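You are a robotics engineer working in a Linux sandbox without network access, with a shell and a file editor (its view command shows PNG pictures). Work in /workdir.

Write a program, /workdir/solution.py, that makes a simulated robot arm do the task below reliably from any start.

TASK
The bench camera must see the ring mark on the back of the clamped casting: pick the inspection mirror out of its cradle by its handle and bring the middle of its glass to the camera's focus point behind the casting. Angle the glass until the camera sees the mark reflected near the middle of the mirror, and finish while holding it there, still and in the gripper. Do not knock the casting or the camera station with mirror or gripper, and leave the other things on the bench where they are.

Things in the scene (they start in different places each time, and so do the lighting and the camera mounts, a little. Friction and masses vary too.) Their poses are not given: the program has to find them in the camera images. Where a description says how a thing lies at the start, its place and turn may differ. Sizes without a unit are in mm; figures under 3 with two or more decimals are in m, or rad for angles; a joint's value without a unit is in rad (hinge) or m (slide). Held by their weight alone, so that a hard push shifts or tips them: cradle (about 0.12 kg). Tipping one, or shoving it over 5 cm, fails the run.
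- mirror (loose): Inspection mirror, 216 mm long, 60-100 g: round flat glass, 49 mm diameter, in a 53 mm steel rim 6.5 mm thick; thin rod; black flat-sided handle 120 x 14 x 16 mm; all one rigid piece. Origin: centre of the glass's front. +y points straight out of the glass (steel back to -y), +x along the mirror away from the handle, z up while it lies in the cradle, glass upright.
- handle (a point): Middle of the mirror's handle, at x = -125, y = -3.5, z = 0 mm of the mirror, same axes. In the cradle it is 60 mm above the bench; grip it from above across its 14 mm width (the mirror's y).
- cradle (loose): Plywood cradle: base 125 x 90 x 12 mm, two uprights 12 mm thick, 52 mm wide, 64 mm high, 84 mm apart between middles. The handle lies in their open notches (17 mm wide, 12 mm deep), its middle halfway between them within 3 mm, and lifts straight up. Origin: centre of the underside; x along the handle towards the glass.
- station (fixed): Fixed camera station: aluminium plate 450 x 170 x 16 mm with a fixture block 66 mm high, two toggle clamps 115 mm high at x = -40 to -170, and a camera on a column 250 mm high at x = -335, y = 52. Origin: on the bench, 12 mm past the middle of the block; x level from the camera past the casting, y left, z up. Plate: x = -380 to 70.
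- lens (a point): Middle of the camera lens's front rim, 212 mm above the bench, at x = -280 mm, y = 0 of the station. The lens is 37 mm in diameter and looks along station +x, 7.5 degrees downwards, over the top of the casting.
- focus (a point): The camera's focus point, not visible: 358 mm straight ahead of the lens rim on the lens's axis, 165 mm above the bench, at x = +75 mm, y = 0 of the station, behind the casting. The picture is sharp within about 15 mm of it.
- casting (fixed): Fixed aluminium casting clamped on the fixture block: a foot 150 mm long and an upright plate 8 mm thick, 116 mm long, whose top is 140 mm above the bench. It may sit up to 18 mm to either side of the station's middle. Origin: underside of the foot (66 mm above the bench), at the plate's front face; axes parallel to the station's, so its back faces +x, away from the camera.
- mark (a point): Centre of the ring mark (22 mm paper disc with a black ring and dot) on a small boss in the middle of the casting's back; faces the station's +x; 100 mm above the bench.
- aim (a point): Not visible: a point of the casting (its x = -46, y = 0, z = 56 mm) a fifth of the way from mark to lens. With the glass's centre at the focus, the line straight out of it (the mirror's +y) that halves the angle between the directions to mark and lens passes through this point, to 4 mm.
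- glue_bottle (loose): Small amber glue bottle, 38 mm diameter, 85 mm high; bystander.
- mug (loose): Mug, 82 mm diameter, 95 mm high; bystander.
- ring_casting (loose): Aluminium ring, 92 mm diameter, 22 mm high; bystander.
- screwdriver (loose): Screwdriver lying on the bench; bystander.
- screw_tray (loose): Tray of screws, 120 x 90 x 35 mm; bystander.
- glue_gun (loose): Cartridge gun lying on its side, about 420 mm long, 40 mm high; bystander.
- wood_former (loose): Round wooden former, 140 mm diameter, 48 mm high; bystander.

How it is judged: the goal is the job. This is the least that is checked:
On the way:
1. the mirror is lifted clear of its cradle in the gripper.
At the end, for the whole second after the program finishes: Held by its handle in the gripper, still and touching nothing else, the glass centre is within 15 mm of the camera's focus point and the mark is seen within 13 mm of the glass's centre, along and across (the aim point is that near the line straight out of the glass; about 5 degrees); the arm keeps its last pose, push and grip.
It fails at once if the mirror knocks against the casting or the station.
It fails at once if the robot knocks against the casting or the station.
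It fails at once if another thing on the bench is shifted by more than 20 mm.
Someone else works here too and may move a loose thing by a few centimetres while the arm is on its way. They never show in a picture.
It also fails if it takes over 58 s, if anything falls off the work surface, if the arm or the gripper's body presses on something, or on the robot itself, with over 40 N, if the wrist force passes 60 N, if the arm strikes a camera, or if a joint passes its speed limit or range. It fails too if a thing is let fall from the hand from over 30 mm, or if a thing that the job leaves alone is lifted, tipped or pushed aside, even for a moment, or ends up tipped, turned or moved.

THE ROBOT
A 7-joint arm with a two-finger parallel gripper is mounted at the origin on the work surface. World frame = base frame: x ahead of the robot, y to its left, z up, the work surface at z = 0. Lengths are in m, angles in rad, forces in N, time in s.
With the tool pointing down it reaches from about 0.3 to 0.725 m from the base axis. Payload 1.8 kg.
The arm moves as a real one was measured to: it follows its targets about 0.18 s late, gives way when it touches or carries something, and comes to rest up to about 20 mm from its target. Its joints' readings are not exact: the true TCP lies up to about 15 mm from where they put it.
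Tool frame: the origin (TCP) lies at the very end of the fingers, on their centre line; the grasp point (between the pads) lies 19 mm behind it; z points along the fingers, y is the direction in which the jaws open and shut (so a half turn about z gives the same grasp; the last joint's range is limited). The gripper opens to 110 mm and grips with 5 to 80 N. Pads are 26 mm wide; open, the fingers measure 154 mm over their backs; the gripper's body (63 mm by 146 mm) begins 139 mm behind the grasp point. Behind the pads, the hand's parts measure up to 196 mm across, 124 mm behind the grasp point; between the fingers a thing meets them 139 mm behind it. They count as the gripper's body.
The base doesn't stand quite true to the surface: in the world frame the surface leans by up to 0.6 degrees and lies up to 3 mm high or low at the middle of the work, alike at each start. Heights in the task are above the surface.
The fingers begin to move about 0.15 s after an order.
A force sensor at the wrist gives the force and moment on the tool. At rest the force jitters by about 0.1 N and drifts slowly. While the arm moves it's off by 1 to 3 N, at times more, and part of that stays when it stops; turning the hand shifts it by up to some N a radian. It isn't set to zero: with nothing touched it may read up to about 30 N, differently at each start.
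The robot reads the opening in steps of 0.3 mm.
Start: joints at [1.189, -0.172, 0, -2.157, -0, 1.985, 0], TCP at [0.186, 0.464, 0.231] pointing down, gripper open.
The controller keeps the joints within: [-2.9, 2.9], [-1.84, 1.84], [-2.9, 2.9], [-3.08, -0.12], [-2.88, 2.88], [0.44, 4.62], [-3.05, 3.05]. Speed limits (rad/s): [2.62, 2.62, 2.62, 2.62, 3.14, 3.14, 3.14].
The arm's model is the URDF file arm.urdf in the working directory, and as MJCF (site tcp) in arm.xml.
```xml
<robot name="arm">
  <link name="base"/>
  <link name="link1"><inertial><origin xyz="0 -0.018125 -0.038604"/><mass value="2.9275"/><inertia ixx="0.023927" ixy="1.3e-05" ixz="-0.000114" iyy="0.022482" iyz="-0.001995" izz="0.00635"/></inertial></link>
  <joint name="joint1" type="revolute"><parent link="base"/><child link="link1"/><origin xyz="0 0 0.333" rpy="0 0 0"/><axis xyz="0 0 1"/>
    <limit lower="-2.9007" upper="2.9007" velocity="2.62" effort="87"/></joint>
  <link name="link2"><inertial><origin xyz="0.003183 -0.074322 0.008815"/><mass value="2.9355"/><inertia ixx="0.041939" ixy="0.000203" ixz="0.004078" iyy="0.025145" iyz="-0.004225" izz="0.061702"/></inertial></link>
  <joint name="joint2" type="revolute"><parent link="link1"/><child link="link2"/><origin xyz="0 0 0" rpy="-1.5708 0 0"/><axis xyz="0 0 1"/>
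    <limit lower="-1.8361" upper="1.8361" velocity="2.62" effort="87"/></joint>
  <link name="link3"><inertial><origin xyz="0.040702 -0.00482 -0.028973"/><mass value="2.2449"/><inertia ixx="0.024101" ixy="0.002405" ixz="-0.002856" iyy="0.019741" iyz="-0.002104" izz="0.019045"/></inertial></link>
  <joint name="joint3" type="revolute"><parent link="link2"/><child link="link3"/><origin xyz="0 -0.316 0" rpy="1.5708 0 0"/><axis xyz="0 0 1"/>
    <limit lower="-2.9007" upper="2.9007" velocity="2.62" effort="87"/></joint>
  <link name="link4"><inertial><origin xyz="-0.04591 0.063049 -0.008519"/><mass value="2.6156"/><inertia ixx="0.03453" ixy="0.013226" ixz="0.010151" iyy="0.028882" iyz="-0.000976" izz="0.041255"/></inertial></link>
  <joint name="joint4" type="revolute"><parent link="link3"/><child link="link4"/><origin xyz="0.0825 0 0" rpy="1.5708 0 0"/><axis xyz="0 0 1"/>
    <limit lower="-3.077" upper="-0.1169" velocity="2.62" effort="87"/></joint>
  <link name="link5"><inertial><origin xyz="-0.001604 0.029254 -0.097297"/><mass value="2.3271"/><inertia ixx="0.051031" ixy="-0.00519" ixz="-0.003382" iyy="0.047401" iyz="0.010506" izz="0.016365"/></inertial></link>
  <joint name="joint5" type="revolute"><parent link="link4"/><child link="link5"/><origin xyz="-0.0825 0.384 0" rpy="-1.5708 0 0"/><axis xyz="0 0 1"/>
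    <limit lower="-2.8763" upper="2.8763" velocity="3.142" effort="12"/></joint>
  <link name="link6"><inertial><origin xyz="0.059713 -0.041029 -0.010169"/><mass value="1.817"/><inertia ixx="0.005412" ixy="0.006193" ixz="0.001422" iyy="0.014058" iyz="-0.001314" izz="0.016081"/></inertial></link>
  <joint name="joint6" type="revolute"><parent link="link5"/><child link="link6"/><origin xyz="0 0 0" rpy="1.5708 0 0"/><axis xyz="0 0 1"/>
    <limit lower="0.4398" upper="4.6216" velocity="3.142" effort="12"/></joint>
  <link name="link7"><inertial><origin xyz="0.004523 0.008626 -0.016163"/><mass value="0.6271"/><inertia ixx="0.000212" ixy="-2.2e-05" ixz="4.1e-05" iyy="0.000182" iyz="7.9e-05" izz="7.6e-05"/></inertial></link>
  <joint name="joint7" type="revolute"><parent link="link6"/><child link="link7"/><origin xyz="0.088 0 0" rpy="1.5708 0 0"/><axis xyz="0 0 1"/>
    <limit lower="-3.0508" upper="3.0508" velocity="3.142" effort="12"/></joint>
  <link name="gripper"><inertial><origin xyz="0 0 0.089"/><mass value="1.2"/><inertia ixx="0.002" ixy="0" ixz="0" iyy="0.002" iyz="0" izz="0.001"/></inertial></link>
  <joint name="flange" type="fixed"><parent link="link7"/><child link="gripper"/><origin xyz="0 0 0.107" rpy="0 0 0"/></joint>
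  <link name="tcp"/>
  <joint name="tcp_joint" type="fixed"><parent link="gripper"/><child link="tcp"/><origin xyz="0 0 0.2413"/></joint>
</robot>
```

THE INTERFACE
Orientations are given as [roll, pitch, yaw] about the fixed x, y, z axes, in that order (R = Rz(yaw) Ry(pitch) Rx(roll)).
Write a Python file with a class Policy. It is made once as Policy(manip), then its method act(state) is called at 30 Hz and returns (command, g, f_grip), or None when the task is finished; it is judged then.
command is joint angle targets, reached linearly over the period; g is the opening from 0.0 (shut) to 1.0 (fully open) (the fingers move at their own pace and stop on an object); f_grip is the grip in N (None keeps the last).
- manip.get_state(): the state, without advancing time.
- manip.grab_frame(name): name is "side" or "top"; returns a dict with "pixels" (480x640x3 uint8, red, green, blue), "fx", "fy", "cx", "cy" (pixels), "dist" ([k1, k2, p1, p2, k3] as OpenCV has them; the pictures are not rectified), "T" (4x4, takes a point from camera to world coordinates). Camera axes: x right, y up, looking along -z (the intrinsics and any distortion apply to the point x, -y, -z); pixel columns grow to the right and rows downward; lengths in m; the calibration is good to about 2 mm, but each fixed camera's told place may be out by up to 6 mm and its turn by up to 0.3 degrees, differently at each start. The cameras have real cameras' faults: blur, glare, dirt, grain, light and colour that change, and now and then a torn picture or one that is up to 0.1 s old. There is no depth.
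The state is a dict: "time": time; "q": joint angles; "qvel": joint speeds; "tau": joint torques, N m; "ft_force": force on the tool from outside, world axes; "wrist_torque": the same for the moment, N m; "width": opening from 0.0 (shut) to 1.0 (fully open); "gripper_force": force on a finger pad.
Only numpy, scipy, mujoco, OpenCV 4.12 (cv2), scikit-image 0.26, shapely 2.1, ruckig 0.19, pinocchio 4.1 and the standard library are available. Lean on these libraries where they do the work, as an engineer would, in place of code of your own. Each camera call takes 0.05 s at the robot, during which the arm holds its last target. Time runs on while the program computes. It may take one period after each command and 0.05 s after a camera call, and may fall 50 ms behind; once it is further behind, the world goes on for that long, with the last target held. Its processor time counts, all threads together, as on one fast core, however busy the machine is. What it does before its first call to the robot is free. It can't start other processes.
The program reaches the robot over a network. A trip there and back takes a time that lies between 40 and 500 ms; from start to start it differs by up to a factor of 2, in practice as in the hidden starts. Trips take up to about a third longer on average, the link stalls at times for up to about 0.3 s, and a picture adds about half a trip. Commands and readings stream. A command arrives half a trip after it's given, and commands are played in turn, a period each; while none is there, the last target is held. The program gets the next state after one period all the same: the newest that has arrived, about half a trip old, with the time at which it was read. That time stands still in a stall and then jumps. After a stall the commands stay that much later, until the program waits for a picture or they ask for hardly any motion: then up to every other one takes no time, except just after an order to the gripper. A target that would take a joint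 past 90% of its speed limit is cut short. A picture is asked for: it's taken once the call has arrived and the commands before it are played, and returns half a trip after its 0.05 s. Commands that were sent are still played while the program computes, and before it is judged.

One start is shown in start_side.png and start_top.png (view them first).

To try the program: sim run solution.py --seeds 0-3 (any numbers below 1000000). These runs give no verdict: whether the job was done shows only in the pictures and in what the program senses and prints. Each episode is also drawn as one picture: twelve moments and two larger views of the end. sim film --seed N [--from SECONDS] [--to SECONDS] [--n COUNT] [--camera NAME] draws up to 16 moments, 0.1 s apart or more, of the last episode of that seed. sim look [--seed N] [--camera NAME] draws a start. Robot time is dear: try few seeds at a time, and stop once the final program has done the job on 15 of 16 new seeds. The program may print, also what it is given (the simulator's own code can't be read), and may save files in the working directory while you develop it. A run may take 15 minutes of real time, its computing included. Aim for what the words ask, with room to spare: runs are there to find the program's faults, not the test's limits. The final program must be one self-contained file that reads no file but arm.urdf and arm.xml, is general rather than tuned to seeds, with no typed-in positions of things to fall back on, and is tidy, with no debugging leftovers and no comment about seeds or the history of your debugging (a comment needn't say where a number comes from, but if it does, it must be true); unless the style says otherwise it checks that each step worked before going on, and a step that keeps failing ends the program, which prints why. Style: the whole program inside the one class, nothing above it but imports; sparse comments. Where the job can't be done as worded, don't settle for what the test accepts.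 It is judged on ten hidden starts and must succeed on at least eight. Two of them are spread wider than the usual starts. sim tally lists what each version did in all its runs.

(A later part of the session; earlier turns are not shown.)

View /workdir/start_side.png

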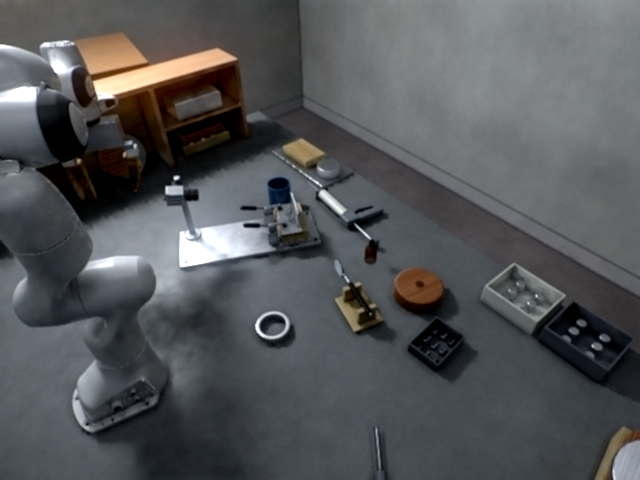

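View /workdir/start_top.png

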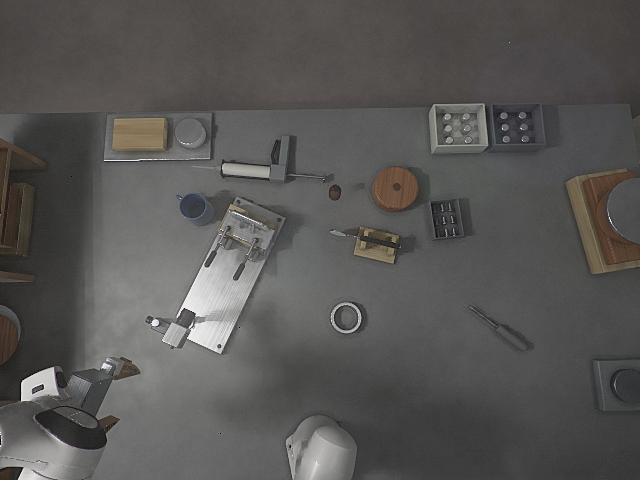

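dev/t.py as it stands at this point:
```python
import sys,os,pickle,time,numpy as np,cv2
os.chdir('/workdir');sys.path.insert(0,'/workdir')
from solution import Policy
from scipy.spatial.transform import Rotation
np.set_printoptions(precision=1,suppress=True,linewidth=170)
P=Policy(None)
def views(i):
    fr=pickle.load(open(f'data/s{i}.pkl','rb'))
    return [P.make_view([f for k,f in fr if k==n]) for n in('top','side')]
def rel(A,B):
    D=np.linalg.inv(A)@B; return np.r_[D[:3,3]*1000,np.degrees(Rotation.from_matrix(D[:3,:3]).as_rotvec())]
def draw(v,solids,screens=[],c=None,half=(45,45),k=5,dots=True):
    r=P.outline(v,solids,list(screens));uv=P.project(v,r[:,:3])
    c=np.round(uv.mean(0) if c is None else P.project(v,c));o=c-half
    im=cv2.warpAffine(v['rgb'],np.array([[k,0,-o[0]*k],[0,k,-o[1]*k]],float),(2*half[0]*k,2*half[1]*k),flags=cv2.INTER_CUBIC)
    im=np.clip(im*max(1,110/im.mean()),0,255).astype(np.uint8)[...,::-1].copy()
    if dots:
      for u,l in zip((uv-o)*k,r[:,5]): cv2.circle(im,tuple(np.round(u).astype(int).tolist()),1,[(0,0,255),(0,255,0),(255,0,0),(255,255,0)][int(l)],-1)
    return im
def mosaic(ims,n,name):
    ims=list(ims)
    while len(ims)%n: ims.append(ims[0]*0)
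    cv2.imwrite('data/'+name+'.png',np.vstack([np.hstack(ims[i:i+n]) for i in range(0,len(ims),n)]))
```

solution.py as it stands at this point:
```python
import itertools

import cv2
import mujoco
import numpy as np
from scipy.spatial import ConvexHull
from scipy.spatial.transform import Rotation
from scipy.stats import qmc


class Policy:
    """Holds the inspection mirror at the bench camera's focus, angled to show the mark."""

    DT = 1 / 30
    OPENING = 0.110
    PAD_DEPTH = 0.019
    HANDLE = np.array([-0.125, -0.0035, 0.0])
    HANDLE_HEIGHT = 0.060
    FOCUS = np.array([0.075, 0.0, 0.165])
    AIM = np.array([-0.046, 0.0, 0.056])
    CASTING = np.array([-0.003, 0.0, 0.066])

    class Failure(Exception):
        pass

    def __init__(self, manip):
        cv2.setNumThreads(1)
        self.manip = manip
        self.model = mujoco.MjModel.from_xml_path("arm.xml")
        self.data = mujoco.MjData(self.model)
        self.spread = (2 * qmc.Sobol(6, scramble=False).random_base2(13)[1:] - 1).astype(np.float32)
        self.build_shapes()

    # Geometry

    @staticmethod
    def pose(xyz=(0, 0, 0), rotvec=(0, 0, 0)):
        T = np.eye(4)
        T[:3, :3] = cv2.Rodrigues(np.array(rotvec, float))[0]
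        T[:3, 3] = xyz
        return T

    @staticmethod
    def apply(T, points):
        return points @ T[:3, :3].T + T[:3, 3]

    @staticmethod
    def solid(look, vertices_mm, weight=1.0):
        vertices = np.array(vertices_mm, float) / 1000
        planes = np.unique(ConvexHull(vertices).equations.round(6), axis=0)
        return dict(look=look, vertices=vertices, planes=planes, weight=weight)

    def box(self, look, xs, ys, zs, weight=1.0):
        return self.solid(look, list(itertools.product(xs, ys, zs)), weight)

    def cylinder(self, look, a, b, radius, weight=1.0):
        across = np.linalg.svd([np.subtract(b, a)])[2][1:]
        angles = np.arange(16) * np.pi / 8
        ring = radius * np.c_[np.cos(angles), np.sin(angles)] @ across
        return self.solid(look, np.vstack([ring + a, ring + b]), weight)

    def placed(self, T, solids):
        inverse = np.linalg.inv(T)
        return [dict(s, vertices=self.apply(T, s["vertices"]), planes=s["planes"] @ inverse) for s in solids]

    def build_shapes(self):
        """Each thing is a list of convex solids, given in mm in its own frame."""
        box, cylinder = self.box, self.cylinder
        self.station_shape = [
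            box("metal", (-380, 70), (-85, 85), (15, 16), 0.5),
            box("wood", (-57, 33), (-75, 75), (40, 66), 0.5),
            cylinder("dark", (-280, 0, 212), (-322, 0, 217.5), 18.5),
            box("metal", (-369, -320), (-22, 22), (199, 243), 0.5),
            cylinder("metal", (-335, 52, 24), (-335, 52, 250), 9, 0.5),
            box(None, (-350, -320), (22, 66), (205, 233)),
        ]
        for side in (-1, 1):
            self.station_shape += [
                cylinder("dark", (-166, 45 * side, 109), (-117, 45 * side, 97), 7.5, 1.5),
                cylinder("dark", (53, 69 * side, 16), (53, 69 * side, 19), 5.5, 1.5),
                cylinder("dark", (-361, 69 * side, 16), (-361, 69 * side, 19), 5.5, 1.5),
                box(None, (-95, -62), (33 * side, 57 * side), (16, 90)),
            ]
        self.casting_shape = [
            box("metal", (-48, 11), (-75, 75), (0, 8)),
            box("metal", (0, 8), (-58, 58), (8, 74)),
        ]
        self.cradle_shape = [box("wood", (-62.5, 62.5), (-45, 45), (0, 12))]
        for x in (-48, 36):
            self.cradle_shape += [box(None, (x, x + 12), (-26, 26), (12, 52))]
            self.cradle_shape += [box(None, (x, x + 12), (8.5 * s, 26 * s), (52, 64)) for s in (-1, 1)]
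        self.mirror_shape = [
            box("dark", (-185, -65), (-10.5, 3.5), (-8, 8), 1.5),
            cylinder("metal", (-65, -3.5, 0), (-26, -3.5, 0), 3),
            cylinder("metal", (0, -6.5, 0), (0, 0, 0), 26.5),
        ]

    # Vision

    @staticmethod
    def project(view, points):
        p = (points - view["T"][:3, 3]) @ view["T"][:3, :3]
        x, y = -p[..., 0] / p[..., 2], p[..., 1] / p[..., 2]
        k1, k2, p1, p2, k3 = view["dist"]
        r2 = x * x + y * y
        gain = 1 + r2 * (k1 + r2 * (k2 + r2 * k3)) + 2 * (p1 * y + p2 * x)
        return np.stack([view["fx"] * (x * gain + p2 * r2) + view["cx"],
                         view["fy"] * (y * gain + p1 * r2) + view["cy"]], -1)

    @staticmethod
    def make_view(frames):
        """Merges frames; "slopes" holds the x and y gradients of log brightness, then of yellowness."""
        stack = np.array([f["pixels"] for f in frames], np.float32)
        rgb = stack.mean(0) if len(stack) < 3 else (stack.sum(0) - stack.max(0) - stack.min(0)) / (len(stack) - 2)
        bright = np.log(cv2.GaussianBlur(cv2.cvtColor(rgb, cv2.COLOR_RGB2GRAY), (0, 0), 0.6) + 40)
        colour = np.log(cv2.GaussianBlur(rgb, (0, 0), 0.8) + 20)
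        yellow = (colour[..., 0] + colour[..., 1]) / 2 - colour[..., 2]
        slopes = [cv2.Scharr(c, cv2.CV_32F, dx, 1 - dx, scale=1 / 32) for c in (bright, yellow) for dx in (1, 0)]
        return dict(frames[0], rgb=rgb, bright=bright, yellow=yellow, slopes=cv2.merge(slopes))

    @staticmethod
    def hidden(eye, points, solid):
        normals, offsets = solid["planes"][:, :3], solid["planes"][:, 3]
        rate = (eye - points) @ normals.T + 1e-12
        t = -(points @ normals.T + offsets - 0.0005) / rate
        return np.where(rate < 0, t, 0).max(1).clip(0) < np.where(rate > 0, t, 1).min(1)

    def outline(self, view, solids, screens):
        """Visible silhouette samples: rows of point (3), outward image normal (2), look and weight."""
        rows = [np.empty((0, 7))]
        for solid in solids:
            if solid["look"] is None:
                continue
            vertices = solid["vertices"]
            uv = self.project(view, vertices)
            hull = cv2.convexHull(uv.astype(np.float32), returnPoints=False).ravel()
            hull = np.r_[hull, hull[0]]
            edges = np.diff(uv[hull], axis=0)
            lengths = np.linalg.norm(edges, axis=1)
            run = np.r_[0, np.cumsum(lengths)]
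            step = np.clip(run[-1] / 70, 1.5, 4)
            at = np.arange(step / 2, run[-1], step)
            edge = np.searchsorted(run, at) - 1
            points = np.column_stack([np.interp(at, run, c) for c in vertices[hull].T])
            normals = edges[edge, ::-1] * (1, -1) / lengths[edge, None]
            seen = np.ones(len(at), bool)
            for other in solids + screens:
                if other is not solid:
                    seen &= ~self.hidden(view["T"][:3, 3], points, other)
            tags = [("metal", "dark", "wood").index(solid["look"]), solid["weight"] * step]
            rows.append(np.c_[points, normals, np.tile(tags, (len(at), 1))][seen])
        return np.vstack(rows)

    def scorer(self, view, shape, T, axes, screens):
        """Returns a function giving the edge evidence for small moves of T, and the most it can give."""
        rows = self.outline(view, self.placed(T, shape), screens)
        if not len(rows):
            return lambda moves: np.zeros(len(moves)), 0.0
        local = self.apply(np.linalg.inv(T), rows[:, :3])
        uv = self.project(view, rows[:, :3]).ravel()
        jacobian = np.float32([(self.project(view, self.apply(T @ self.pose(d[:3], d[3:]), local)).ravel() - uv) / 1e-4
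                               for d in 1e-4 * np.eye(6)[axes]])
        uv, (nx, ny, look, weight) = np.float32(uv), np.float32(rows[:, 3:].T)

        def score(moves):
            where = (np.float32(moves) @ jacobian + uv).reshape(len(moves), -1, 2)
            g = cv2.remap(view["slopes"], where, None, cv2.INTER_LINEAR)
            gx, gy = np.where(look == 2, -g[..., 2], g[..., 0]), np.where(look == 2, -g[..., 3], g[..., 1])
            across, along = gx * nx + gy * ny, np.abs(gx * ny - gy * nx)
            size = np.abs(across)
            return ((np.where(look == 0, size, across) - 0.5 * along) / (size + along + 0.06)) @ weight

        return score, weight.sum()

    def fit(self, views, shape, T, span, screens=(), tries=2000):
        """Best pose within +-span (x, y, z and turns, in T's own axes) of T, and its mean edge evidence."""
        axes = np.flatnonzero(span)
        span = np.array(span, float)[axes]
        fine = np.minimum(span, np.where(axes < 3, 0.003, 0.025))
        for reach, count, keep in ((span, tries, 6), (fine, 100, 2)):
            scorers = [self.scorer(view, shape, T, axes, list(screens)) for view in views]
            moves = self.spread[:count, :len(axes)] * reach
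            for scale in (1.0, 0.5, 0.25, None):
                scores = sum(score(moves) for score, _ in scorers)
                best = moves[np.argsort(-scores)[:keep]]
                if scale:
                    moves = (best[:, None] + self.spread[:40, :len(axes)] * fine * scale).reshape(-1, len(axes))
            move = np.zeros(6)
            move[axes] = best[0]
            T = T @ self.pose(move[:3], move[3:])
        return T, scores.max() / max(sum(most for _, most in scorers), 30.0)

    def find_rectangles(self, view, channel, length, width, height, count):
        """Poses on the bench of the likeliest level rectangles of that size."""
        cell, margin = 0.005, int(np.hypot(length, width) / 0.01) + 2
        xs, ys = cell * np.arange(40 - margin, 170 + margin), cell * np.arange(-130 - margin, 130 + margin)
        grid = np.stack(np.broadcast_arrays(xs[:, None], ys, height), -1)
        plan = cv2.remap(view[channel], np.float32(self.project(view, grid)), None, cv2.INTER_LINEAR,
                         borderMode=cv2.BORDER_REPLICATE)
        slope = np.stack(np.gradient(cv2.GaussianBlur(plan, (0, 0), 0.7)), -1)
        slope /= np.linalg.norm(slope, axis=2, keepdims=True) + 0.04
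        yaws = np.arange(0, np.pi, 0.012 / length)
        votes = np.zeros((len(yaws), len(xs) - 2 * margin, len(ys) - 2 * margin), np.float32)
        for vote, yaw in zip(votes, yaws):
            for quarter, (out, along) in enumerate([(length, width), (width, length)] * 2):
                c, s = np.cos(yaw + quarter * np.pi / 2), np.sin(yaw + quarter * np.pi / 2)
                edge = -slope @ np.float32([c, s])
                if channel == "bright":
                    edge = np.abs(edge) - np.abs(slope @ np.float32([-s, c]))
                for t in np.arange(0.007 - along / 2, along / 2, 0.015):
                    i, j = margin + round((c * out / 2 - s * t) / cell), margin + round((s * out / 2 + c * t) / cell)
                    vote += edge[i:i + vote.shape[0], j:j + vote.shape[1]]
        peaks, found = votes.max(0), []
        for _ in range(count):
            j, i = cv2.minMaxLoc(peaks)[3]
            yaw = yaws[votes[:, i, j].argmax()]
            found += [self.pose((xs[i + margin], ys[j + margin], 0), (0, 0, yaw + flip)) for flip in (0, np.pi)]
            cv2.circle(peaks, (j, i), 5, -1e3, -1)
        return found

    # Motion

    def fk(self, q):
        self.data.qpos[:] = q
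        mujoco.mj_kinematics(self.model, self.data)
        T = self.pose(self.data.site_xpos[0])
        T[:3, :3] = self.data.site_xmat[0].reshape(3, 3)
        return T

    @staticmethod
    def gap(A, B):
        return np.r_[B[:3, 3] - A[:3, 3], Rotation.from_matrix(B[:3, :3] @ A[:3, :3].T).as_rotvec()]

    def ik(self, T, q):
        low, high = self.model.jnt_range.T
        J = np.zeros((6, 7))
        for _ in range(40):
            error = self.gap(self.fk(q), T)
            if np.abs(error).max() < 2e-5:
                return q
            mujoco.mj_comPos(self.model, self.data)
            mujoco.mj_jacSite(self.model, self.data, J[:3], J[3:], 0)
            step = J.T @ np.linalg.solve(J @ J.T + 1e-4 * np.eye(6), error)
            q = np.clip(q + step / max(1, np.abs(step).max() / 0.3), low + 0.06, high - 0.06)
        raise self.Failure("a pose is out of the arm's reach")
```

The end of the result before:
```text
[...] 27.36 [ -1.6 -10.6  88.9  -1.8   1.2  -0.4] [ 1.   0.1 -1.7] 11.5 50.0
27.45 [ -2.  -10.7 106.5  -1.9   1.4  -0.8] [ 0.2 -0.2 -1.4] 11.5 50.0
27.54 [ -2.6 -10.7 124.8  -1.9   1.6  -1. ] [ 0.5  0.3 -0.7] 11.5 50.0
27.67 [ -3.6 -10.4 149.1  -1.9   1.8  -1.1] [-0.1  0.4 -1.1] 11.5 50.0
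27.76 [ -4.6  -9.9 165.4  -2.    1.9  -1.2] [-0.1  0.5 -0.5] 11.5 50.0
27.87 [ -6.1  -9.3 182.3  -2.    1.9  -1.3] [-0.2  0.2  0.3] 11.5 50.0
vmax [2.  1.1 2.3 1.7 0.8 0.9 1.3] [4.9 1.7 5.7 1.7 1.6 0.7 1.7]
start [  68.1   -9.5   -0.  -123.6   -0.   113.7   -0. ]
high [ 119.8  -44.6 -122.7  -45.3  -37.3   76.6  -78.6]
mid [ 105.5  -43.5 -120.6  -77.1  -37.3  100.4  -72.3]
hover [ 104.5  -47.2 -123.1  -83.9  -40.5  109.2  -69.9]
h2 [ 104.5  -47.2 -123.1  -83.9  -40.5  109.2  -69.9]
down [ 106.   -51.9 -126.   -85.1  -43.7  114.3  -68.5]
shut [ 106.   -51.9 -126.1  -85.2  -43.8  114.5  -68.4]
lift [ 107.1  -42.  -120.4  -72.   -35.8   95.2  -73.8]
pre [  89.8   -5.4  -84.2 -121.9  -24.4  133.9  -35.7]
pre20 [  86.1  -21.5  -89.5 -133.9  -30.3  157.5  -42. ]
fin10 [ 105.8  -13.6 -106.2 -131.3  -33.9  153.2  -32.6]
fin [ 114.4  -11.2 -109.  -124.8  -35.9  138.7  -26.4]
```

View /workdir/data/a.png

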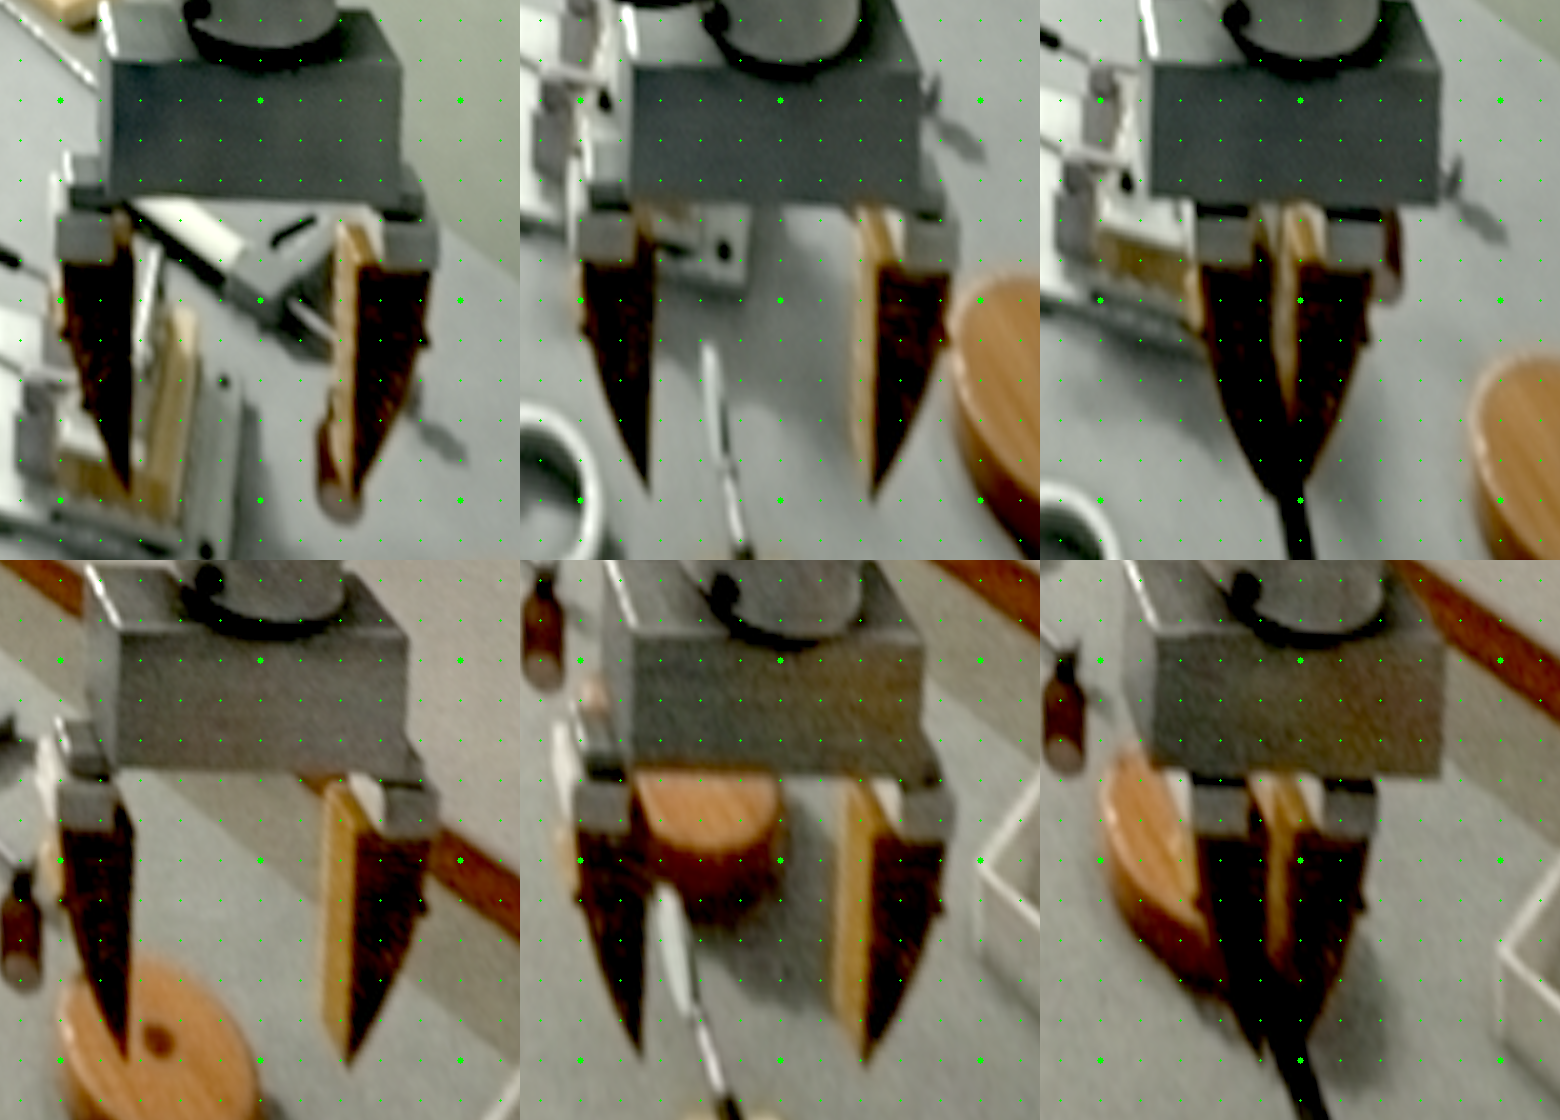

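```bash
cd /workdir; cat > dev/mk.py <<'E'
s=open('dev/base.py').read()
def rep(a,b):
    global s
    assert s.count(a)==1,a
    s=s.replace(a,b)
rep("from scipy.spatial import ConvexHull","from scipy.interpolate import PchipInterpolator\nfrom scipy.spatial import ConvexHull")
rep('''0.066])

''','''0.066])
    FRICTION = np.array([0.014, 0.016, 0.012, 0.012, 0.020, 0.020, 0.018])
    SAG = np.array([0.0, -0.008, 0.0, 0.005, 0.0, 0.0, 0.0])
    GRIP = 50.0
    ROLL = np.radians(10)

''')
rep('''        self.build_shapes()
''','''        self.build_shapes()
        self.bias = np.zeros(7)
        self.offset = np.zeros(3)
        self.opening = 1.0
        self.side_fix = np.eye(4)
        self.steps = self.run()

    def act(self, state):
        self.state = state
        try:
            next(self.steps)
        except StopIteration:
            return None
        except self.Failure as reason:
            print(f"Stopped: {reason}.")
            return None
        return self.q + self.bias, self.opening, self.GRIP

    # The job

    def run(self):
        self.q = np.array(self.state["q"])
        self.survey()
        yield from self.pick()
        yield from self.sight()
        yield from self.present()

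    def survey(self):
        """Finds station, casting and cradle from above, and aligns the side camera with them."""
        station_shape = self.station_shape + self.blank(self.placed(self.pose(self.CASTING), self.casting_shape))
        for _ in range(3):
            top, side = self.look(3)
            self.station, station_score = max(
                (self.fit([top], station_shape, T @ self.pose((0.155, 0, 0)), (0.015, 0.01, 0, 0, 0, 0.03), tries=400)
                 for T in self.find_rectangles(top, "bright", 0.450, 0.170, 0.016, 3)), key=lambda found: found[1])
            self.cradle, cradle_score = max(
                (self.fit([top], self.loaded_shape, T, (0.01, 0.01, 0, 0, 0, 0.12), tries=400)
                 for T in self.find_rectangles(top, "yellow", 0.125, 0.090, 0.012, 5)), key=lambda found: found[1])
            seen, side_score = self.fit([side], station_shape, self.station, (0.03, 0.03, 0, 0, 0, 0.015))
            if station_score > 0.35 and cradle_score > 0.3 and side_score > 0.2:
                break
        else:
            raise self.Failure("the cameras do not show both the station and the mirror in its cradle")
        both = station_shape + self.placed(np.linalg.inv(self.station) @ self.cradle, self.loaded_shape)
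        seen, _ = self.fit([side], both, seen, (0.008, 0.008, 0.008, 0, 0, 0.012))
        self.side_fix = self.station @ np.linalg.inv(seen)
        side["T"] = self.side_fix @ side["T"]
        self.casting, score = self.fit([top, side], self.casting_shape, self.station @ self.pose(self.CASTING),
                                       (0, 0.021, 0, 0, 0, 0), tries=100, prior=0)
        if score < 0.1:
            raise self.Failure("the casting cannot be made out on the station")
        self.backgrounds = top, side

    def pick(self):
        """Grips the handle with the hand leaning away from the glass, so that the top camera can see past it."""
        for lean in np.radians([15, 8, 0]):
            grasp = (self.pose((0, 0, self.HANDLE_HEIGHT), (0, -lean, 0))
                     @ self.pose((0, 0, -self.PAD_DEPTH), (np.pi, 0, 0)))
            if self.solve(self.raised(self.cradle @ grasp, 0.19)) is not None:
                break
        hover = self.raised(self.cradle @ grasp, 0.08)
        over = self.raised(hover, 0.22)
        over[:2, 3] *= min(1, 0.52 / np.linalg.norm(over[:2, 3]))
        yield from self.swing([self.raised(self.tool(), 0.13), over, hover])
        for _ in range(4):
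            yield from self.settle(1.0)
            self.watch_cradle(0.025)
            hover = self.raised(self.cradle @ grasp, 0.08)
            if not self.near(hover, 0.022, 0.1):
                yield from self.slide(hover, 1.0)
                continue
            if (yield from self.descend(grasp)) and (yield from self.close()):
                self.held = np.linalg.inv(self.tool()) @ self.cradle @ self.seat
                self.centre_in_jaws()
                yield from self.slide(self.raised(self.tool(self.q), 0.15), 1.8)
                return
            self.opening = 1.0
            yield from self.wait(0.6)
            yield from self.slide(self.raised(self.cradle @ grasp, 0.08), 1.2)
        raise self.Failure("the handle could not be gripped")

    def watch_cradle(self, reach):
        """Updates where the cradle is, which may have been moved, and where the hand really is."""
        for _ in range(3):
            views = self.look(2)
            hand, hand_score = self.fit(views, self.hand_shape(), self.tool(), (reach,) * 3 + (0,) * 3, self.arm())
            cradle, score = self.fit(views, self.loaded_shape, self.cradle, (0.065, 0.065, 0, 0, 0, 0.35),
                                     self.arm() + self.placed(hand, self.hand_shape()), tries=8000)
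            if hand_score > 0.12 and score > 0.2:
                self.offset += hand[:3, 3] - self.tool()[:3, 3]
                self.cradle = cradle
                return
        raise self.Failure("the cameras do not show both the hand and the mirror in its cradle")

    def descend(self, grasp):
        """Lowers the open fingers round the handle; tells whether they got there."""
        if not (yield from self.slide(self.cradle @ grasp, 1.5, max_force=6.0)):
            return False
        yield from self.settle(1.2)
        self.watch_cradle(0.006)
        if not self.near(self.cradle @ grasp, 0.015, 0.15):
            return False
        if not self.near(self.cradle @ grasp, 0.004, 0.04):
            yield from self.slide(self.cradle @ grasp, 0.5)
            yield from self.settle(1.2)
        return True

    def close(self):
        for self.opening in np.r_[np.linspace(1, 0.35, 14), np.linspace(0.35, 0, 22)]:
            yield
        yield from self.wait(0.5)
        for _ in range(30):
            if self.gripping():
                return True
            yield
        return False

    def gripping(self):
        return 0.008 < self.state["width"] * self.OPENING < 0.017 and self.state["gripper_force"] > self.GRIP / 2

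    def centre_in_jaws(self):
        """The flat pads centre the handle and square it to the jaws."""
        handle = self.apply(self.held, self.HANDLE) * (1, 0, 1)
        pitch = np.arctan2(-self.held[2, 0], self.held[0, 0])
        self.held = self.pose(handle, (0, pitch, 0)) @ self.pose(rotvec=(np.pi, 0, 0)) @ self.pose(-self.HANDLE)

    def sight(self):
        """Shows the mirror to both cameras, above the focus, to measure how it sits in the hand."""
        place = self.apply(self.station, self.FOCUS) + (0, 0, 0.06)
        dx, dy, _ = place - self.backgrounds[1]["T"][:3, 3]
        shown = self.pose(place, (0, 0, np.arctan2(dy, dx) + 0.7)) @ self.pose(rotvec=(0, -self.ROLL, 0))
        yield from self.swing([shown @ np.linalg.inv(self.held)])
        yield from self.settle(0.5)
        for _ in range(3):
            views = self.look_at_mirror()
            mirror, score = self.fit(views, self.mirror_shape, self.mirror(), (0.018, 0.018, 0.018, 0, 0.06, 0),
                                     self.arm() + self.placed(self.tool(), self.hand_shape()), tries=8000)
            if score > 0.2:
                break
        else:
            raise self.Failure("the mirror is not seen in the hand")
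        self.held = np.linalg.inv(self.tool()) @ mirror
        self.centre_in_jaws()
        self.offset += mirror[:3, 3] - self.mirror()[:3, 3]

    def present(self):
        focus, aim = self.apply(self.station, self.FOCUS), self.apply(self.casting, self.AIM)
        normal = (aim - focus) / np.linalg.norm(aim - focus)
        level = np.cross(normal, (0, 0, 1)) / np.linalg.norm(normal[:2])
        goal = self.pose(focus)
        goal[:3, :3] = np.c_[level, normal, np.cross(level, normal)]
        goal = goal @ self.pose(rotvec=(0, -self.ROLL, 0)) @ np.linalg.inv(self.held)
        yield from self.swing([self.raised(goal, 0.05)])
        yield from self.wait(0.3)
        duration, misses = 1.2, None
        for _ in range(4):
            if not (yield from self.slide(goal, duration, max_force=6.0)):
                raise self.Failure("something is in the way of the mirror")
            yield from self.settle(2.0)
            yield from self.wait(0.3)
            views = self.look_at_mirror()
            mirror, score = self.fit(views, self.mirror_shape, self.mirror(), (0.012, 0.012, 0.006, 0, 0, 0),
                                     self.arm() + self.placed(self.tool(), self.hand_shape()))
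            duration, misses = 0.4, None
            if score > 0.2:
                self.offset += mirror[:3, 3] - self.mirror()[:3, 3]
                misses = 1000 * np.array([np.linalg.norm(mirror[:3, 3] - focus),
                                          np.linalg.norm(self.apply(np.linalg.inv(mirror), aim)[::2])])
            if (misses is not None and misses.max() < 3.5) or self.state["time"] > 50:
                break
        if misses is None:
            raise self.Failure("the cameras cannot confirm that the glass is at the focus")
        result = "the glass is {:.1f} mm from the focus and points {:.1f} mm from the aim".format(*misses)
        if misses.max() > 8:
            raise self.Failure(result)
        print(f"Done: {result}.")
''')
rep('''    @staticmethod
    def apply(''','''    def raised(self, T, height):
        return self.pose((0, 0, height)) @ T

    @staticmethod
    def gap(A, B):
        return np.r_[B[:3, 3] - A[:3, 3], Rotation.from_matrix(B[:3, :3] @ A[:3, :3].T).as_rotvec()]

    @staticmethod
    def apply(''')
rep('''    def build_shapes(''','''    @staticmethod
    def blank(solids):
        return [dict(s, look=None) for s in solids]

    def build_shapes(''')
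rep('given in mm in its own frame."""','in mm in its own frame; those with no look only hide others."""')
s=s.replace("self.cradle_shape","cradle")
rep('''26.5),
        ]
''','''26.5),
        ]
        self.seat = self.pose((0, 0, self.HANDLE_HEIGHT) - self.HANDLE)
        self.loaded_shape = cradle + self.placed(self.seat, self.mirror_shape)
        self.link_shapes = {
            "link3": [cylinder(None, (0, 0, -300), (40, 0, 0), 70)],
            "link4": [cylinder(None, (0, 0, -110), (0, 0, 110), 65)],
            "link5": [cylinder(None, (0, 0, -330), (0, 20, -150), 62), cylinder(None, (0, 80, -170), (0, 85, 0), 40),
                      cylinder(None, (0, -55, 0), (0, 128, 0), 54)],
            "link7": [cylinder(None, (0, 0, -85), (0, 0, 118), 47), cylinder(None, (0, 0, 80), (60, 60, 80), 30)],
        }

    def hand_shape(self):
        half = 500 * self.OPENING * self.state["width"]
        wedge = [(0, 0), (2, 0), (20, -40), (32, -80), (38, -117), (0, -117)]
        shape = [self.box("metal", (-31.5, 31.5), (-73, 73), (-230, -158), 0.5)]
        for side in (-1, 1):
            shape += [
                self.solid("wood", [(x, side * (half + y), z) for x in (-13, 13) for y, z in wedge], 0.7),
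                self.solid("dark", [(x, side * (half + y), z) for x in (-13, -12.9) for y, z in wedge], 0.7),
                self.box(None, (-20, 20), (side * (half + 10), side * (half + 43)), (-160, -118)),
            ]
        return shape

    def arm(self):
        self.fk(self.state["q"])
        solids = []
        for name, shape in self.link_shapes.items():
            T = self.pose(self.data.body(name).xpos + self.offset)
            T[:3, :3] = self.data.body(name).xmat.reshape(3, 3)
            solids += self.placed(T, shape)
        return solids
''')
a=s.index("    @staticmethod\n    def make_view");b=s.index("    @staticmethod\n    def hidden")
s=s[:a]+'''    def look(self, count):
        frames = [self.manip.grab_frame(name) for _ in range(count) for name in ("top", "side")]
        self.state = self.manip.get_state()
        top, side = self.make_view(frames[::2]), self.make_view(frames[1::2])
        return [top, dict(side, T=self.side_fix @ side["T"])]

    def look_at_mirror(self):
        """Both views, as they are and with the edges of the unchanged scene taken out."""
        views = self.look(2)
        if not self.gripping():
            raise self.Failure("the mirror is no longer in the gripper")
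        return views + [dict(v, slopes=v["slopes"] - b["slopes"]) for v, b in zip(views, self.backgrounds)]

    @staticmethod
    def make_view(frames):
        """Merges frames; "slopes" holds the x and y gradients of log brightness, then of yellowness."""
        stack = np.array([f["pixels"] for f in frames], np.float32)
        rgb = stack.mean(0) if len(stack) < 3 else (stack.sum(0) - stack.max(0) - stack.min(0)) / (len(stack) - 2)
        even = rgb / (np.median(rgb[180:420:4, 160:480:4], axis=(0, 1)) + 1)
        grey = cv2.cvtColor(even, cv2.COLOR_RGB2GRAY) + 0.5
        bright = np.log(cv2.GaussianBlur(grey, (0, 0), 0.6))
        yellow = cv2.GaussianBlur(even[..., 0] - even[..., 2], (0, 0), 0.8) / cv2.blur(grey, (25, 25))
        slopes = [cv2.Scharr(c, cv2.CV_32F, dx, 1 - dx, scale=1 / 32) for c in (bright, yellow) for dx in (1, 0)]
        return dict(frames[0], bright=bright, yellow=yellow, slopes=cv2.merge(slopes))

'''+s[b:]
rep("offsets - 0.0005","offsets + 0.0003")
rep('''            gx, gy = np.where(look == 2, -g[..., 2], g[..., 0]), np.where(look == 2, -g[..., 3], g[..., 1])
            across, along = gx * nx + gy * ny, np.abs(gx * ny - gy * nx)
            size = np.abs(across)
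            return ((np.where(look == 0, size, across) - 0.5 * along) / (size + along + 0.06)) @ weight
''','''            across, along = g[..., 0] * nx + g[..., 1] * ny, np.abs(g[..., 0] * ny - g[..., 1] * nx)
            size, tint = np.abs(across), -g[..., 2] * nx - g[..., 3] * ny
            edge = (np.where(look == 1, across, size) - 0.5 * along) / (size + along + 0.06)
            return np.where(look == 2, 0.4 * edge + 0.7 * tint / (np.abs(tint) + 0.05), edge) @ weight
''')
a=s.index("    def fit(");b=s.index("    def find_rectangles")
s=s[:a]+'''    def fit(self, views, shape, T, span, screens=(), tries=2000, prior=0.03):
        """Best pose within about +-span (x, y, z and turns, in T's own axes) of T, and its mean edge evidence."""
        axes = np.flatnonzero(span)
        span = np.array(span, float)[axes]
        fine = np.minimum(span, np.where(axes < 3, 0.004, 0.03))
        spread, moved = self.spread[:, :len(axes)], 0
        for reach, count, keep in ((span, tries, 10), (fine, 200, 3)):
            scorers = [self.scorer(view, shape, T, axes, list(screens)) for view in views]
            total = max(sum(most for _, most in scorers), 40.0)
            moves = spread[:count] * reach
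            for scale in (1.0, 0.5, 0.25, None):
                scores = sum(score(moves) for score, _ in scorers) / total
                order = np.argsort(prior * np.sum(((moved + moves) / span) ** 2, axis=1) - scores)[:keep]
                if scale:
                    moves = (moves[order, None] + spread[:40] * fine * scale).reshape(-1, len(axes))
            move = moves[order[0]] @ np.eye(6)[axes]
            T, moved = T @ self.pose(move[:3], move[3:]), move[axes]
        return T, scores[order[0]]

'''+s[b:]
s+='''
    # Motion

    def fk(self, q):
        self.data.qpos[:] = q
        mujoco.mj_kinematics(self.model, self.data)
        T = self.pose(self.data.site_xpos[0])
        T[:3, :3] = self.data.site_xmat[0].reshape(3, 3)
        return T

    def tool(self, q=None):
        """The tool's pose by the joint readings (or by q), with the offset that the cameras found."""
        return self.pose(self.offset) @ self.fk(self.state["q"] if q is None else q)

    def mirror(self):
        return self.tool() @ self.held

    def near(self, T, distance, angle):
        error = self.gap(self.tool(), T)
        return np.linalg.norm(error[:3]) < distance and np.linalg.norm(error[3:]) < angle

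    def solve(self, T, q=None):
        """Joint angles for tool pose T with joint 3 kept still, or None."""
        if q is None:
            bearing = np.arctan2(T[1, 3], T[0, 3])
            twist = (bearing - np.arctan2(T[1, 0], T[0, 0]) + np.pi) % (2 * np.pi) - np.pi
            q = np.array([bearing, 0.1, 0, -2.0, 0, 2.1, twist])
        low, high = self.model.jnt_range.T
        J = np.zeros((6, 7))
        for _ in range(60):
            error = self.gap(self.tool(q), T)
            if np.abs(error).max() < 1e-5:
                return q
            mujoco.mj_comPos(self.model, self.data)
            mujoco.mj_jacSite(self.model, self.data, J[:3], J[3:], 0)
            J[:, 2] = 0
            step = J.T @ np.linalg.solve(J @ J.T + 1e-4 * np.eye(6), error)
            q = np.clip(q + step / max(1, np.abs(step).max() / 0.3), low + 0.08, high - 0.08)
        return None

    def ik(self, T, q=None):
        q = self.solve(T, q)
        if q is None:
            raise self.Failure("a pose that the job needs is out of reach")
        return q

    def step_to(self, q):
        """Advances the target; each moving joint is led by the lag that its friction causes."""
        change = q - self.q
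        lead = self.SAG + self.FRICTION * np.sign(change)
        self.bias += (lead - self.bias) * np.minimum(np.abs(change) / 0.002, 0.35)
        self.q = q

    def ramp(self, duration):
        s = np.linspace(0, 1, round(duration / self.DT) + 1)[1:]
        return s ** 3 * (10 - 15 * s + 6 * s * s)

    def swing(self, poses):
        """Moves smoothly through the poses in joint space."""
        knots = np.array([self.q] + [self.ik(T) for T in poses])
        run = np.r_[0, np.cumsum(np.abs(np.diff(knots, axis=0)).max(1) + 0.1)]
        for q in PchipInterpolator(run / run[-1], knots)(self.ramp(0.7 + 1.15 * run[-1])):
            self.step_to(q)
            yield

    def slide(self, T, duration, max_force=np.inf):
        """Moves the tool in a straight line; tells whether it got there without meeting max_force."""
        start, force = self.tool(self.q), np.array(self.state["ft_force"])
        way = self.gap(start, T)
        for s in self.ramp(duration):
            if np.linalg.norm(self.state["ft_force"] - force) > max_force:
                return False
            between = self.pose(rotvec=s * way[3:]) @ start
            between[:3, 3] = start[:3, 3] + s * way[:3]
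            self.step_to(self.ik(between, self.q))
            yield
        return True

    def wait(self, duration):
        for _ in range(round(duration / self.DT)):
            yield

    def settle(self, patience):
        """Lets the arm catch up, then integrates away what is left of its error."""
        yield from self.wait(0.55)
        for _ in range(round(patience / self.DT)):
            if self.near(self.tool(self.q), 0.0012, 0.006):
                break
            before = self.state["time"]
            yield
            if self.state["time"] > before:
                self.bias = np.clip(self.bias + 1.4 * self.DT * (self.q - self.state["q"]), -0.06, 0.06)
        yield from self.wait(0.2)
'''
open('solution.py','w').write(s)
E
python dev/mk.py
cat > dev/wrap.py <<'E'


import pickle
Base = Policy
class Tap:
    def __init__(s, m): s.m=m; s.fr=[]
    def get_state(s): return s.m.get_state()
    def grab_frame(s, n):
        f=s.m.grab_frame(n); s.fr.append(f); return f
class Policy(Base):
    def __init__(s, m):
        Base.__init__(s, Tap(m)); s.log=[]; s.shots=[]
    def look(s, n):
        import sys
        s.manip.fr=[]; v=Base.look(s,n); f=sys._getframe(1)
        if f.f_code.co_name in('look_at_mirror','watch_cradle'): f=f.f_back
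        s.shots.append(dict(name=f.f_code.co_name,fr=s.manip.fr,fits=[],env={k:pickle.loads(pickle.dumps(getattr(s,k))) for k in('state','offset','held','station','cradle','casting','side_fix','q') if hasattr(s,k)}))
        print(f.f_code.co_name,round(s.state['time'],1),'track',(s.gap(s.tool(s.q),s.tool())*1000).round(1),'off',(s.offset*1000).round(1))
        return v
    def fit(s, views, shape, T, *a, **k):
        R,q=Base.fit(s,views,shape,T,*a,**k); s.shots[-1]['fits'].append((shape,T,R,q,a,k))
        if s.shots[-1]['name']!='survey' or len(views)>1: print('    fit',len(shape),(s.gap(np.eye(4),np.linalg.inv(T)@R)*1000).round(1),round(float(q),2))
        return R,q
    def act(s, st):
        np.set_printoptions(suppress=True)
        r=Base.act(s,st)
        if r is None:
            k=int(abs(s.station[1,3])*1e5); print('id',k); pickle.dump(dict(log=s.log,shots=s.shots),open('data/r_%d.pkl'%k,'wb'))
        else: s.log.append((st,s.q.copy(),s.bias.copy(),s.opening))
        return r
E
cat > dev/k.py <<'E'
from t import *
rng=np.random.default_rng(0);Q=[];bad=0;st=[]
for _ in range(300):
    P.offset=np.zeros(3);P.q=np.array([1.189,-.172,0,-2.157,0,1.985,0]);P.state=dict(q=P.q,ft_force=np.zeros(3))
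    S=P.pose((rng.uniform(.45,.66),rng.uniform(-.08,.23),0),(0,0,np.radians(rng.uniform(-85,-15))))
    C=P.pose((rng.uniform(.34,.6),rng.uniform(-.43,-.18),0),(0,0,np.radians(rng.uniform(20,95))))
    for lean in np.radians([15,8,0]):
        g=P.pose((0,0,.06),(0,-lean,0))@P.pose((0,0,-.019),(np.pi,0,0))
        if P.solve(P.raised(C@g,.19)) is not None:break
    held=np.linalg.inv(g)@P.seat;H=np.linalg.inv(held)
    hover=P.raised(C@g,.08);over=P.raised(hover,.22);over[:2,3]*=min(1,.52/np.linalg.norm(over[:2,3]))
    f=P.apply(S,P.FOCUS);d=f-(0,-.72,0);shown=P.pose(f+(0,0,.06),(0,0,np.arctan2(d[1],d[0])+.7))@P.pose(rotvec=(0,-P.ROLL,0))@H
    goal=S@P.pose(P.FOCUS,(0,0,np.pi/2+rng.uniform(-.15,.15)))@P.pose(rotvec=(-.335,0,0))@P.pose(rotvec=(0,-P.ROLL,0))@H
    qs=[];cl=[]
    sol=P.placed(S,P.station_shape+P.placed(P.pose(P.CASTING),[P.box(None,(0,14),(-76,76),(0,74))]))
    try:
        for k,gen in enumerate([lambda:P.swing([P.raised(P.tool(),.13),over,hover]),lambda:P.slide(C@g,1.5),lambda:P.slide(P.raised(C@g,.15),1.8),lambda:P.swing([shown]),lambda:P.swing([P.raised(goal,.05)]),lambda:P.slide(goal,1.2)]):
            P.state['width']=1 if k<2 else .1
            V=np.vstack([s['vertices'] for s in P.hand_shape()+(P.placed(held,P.mirror_shape) if k>2 else [])]);c=1;z=1
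            for i,_ in enumerate(gen()):
                qs.append(P.q)
                if i%3==0 and k not in(1,2):
                    W=P.apply(P.tool(P.q),V);z=min(z,W[:,2].min());c=min(c,min((W@s['planes'][:,:3].T+s['planes'][:,3]).max(1).min() for s in sol))
            cl+=[c*1000,z*1000]
    except P.Failure: bad+=1;print('fail',k,rel(np.eye(4),S),rel(np.eye(4),C));continue
    qs=np.array(qs);Q.append(qs);st.append([np.degrees(lean),abs(np.diff(qs,axis=0)).max()*30,len(qs)/30]+cl)
Q=np.degrees(np.vstack(Q));print(bad,Q.min(0),Q.max(0));print(np.min(st,0),np.max(st,0),np.mean(st,0),sep='\n')
E
cd dev; OMP_NUM_THREADS=1 python k.py
```

```text
fail 4 [464.   26.7   0.    0.    0.  -54.9] [ 591.2 -289.4    0.     0.     0.    39.4]
fail 4 [487.2  40.3   0.    0.    0.  -80.6] [ 528.7 -408.1    0.     0.     0.    49.6]
fail 5 [539.  101.8   0.    0.    0.  -76.4] [ 582.8 -259.     0.     0.     0.    81.8]
fail 4 [476.7 145.1   0.    0.    0.  -65.4] [ 389.6 -214.3    0.     0.     0.    62.3]
fail 4 [505.6 177.5   0.    0.    0.  -72.9] [ 492.5 -190.4    0.     0.     0.    73.7]
fail 4 [452.5  69.7   0.    0.    0.  -72.2] [ 592.6 -205.6    0.     0.     0.    92. ]
fail 4 [498.6 121.7   0.    0.    0.  -66.5] [ 564.2 -362.3    0.     0.     0.    70.5]
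fail 5 [484.8 170.2   0.    0.    0.  -83.4] [ 437.4 -311.7    0.     0.     0.    36.2]
fail 4 [488.4  50.5   0.    0.    0.  -58.5] [ 370.9 -323.3    0.     0.     0.    66.8]
fail 5 [526.9  38.1   0.    0.    0.  -67.9] [ 416.5 -325.     0.     0.     0.    92.2]
fail 5 [512.1 104.6   0.    0.    0.  -60.1] [ 531.4 -281.9    0.     0.     0.    35.5]
fail 4 [453.  -45.4   0.    0.    0.  -73.7] [ 432.  -427.     0.     0.     0.    89.7]
fail 4 [465.8  37.6   0.    0.    0.  -62.1] [ 488.3 -266.7    0.     0.     0.    33.6]
fail 4 [460.4   2.6   0.    0.    0.  -80.4] [ 350.8 -291.8    0.     0.     0.    33.8]
fail 4 [464.8 181.    0.    0.    0.  -55.7] [ 442.  -396.2    0.     0.     0.    28.5]
fail 4 [462.9 106.6   0.    0.    0.  -74.7] [ 353.7 -222.4    0.     0.     0.    49.8]
fail 4 [452.1 163.    0.    0.    0.  -58.1] [ 367.7 -293.3    0.     0.     0.    47.7]
fail 4 [462.9  89.    0.    0.    0.  -69.4] [ 522.6 -225.5    0.     0.     0.    38.5]
fail 4 [487.3  68.8   0.    0.    0.  -75.8] [ 420.  -336.5    0.     0.     0.    72.1]
fail 4 [458.9 100.3   0.    0.    0.  -55.3] [ 511.2 -297.1    0.     0.     0.    51.3]
fail 4 [458.5 224.7   0.    0.    0.  -79.7] [ 346.6 -376.2    0.     0.     0.    30.2]
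fail 4 [481.8  25.4   0.    0.    0.  -84.1] [ 582.2 -349.7    0.     0.     0.    83.2]
fail 4 [457.5 172.    0.    0.    0.  -61.4] [ 513.3 -204.9    0.     0.     0.    38.9]
fail 4 [510.1 169.4   0.    0.    0.  -71.9] [ 438.7 -265.2    0.     0.     0.    88.5]
fail 4 [492.7  62.4   0.    0.    0.  -67.8] [ 527.4 -383.9    0.     0.     0.    86.5]
fail 5 [520.2 168.6   0.    0.    0.  -76.3] [ 437.  -267.8    0.     0.     0.    44.8]
fail 4 [511.8 102.8   0.    0.    0.  -60.3] [ 368.5 -360.4    0.     0.     0.    81.2]
fail 4 [467.2 102.    0.    0.    0.  -84.7] [ 530.2 -337.9    0.     0.     0.    39.7]
fail 4 [454.7 114.4   0.    0.    0.  -83.7] [ 439.3 -351.9    0.     0.     0.    26. ]
fail 5 [511.6 -22.4   0.    0.    0.  -71.2] [ 438.6 -345.9    0.     0.     0.    90.6]
fail 5 [513.5   3.    0.    0.    0.  -63.5] [ 462.8 -363.9    0.     0.     0.    22.3]
fail 4 [510.8 -11.6   0.    0.    0.  -81.5] [ 554.1 -186.9    0.     0.     0.    29.4]
fail 4 [499.2  86.4   0.    0.    0.  -76.5] [ 526.6 -261.8    0.     0.     0.    53.5]
fail 5 [462.7 131.4   0.    0.    0.  -36.5] [ 489.6 -373.1    0.     0.     0.    69.7]
fail 4 [457.  220.4   0.    0.    0.  -45.7] [ 361.2 -349.6    0.     0.     0.    93.3]
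fail 4 [505.1  16.5   0.    0.    0.  -80.3] [ 471.4 -344.6    0.     0.     0.    32.5]
36 [ -58.7  -42.5    0.  -171.1  -52.    81.1 -151.2] [ 68.1  50.4   0.  -45.4  52.  178.2  59.5]
[  15.     1.8   11.5  -11.9  118.3 1000.  1000.  1000.  1000.    43.5  178.3   15.6  116.    39.6  121.8]
[  15.     2.    14.9  167.3  118.4 1000.  1000.  1000.  1000.    62.7  180.6   62.7  171.8   54.9  121.8]
[  15.     1.9   12.7   96.2  118.3 1000.  1000.  1000.  1000.    59.3  180.5   56.8  162.9   46.   121.8]
```

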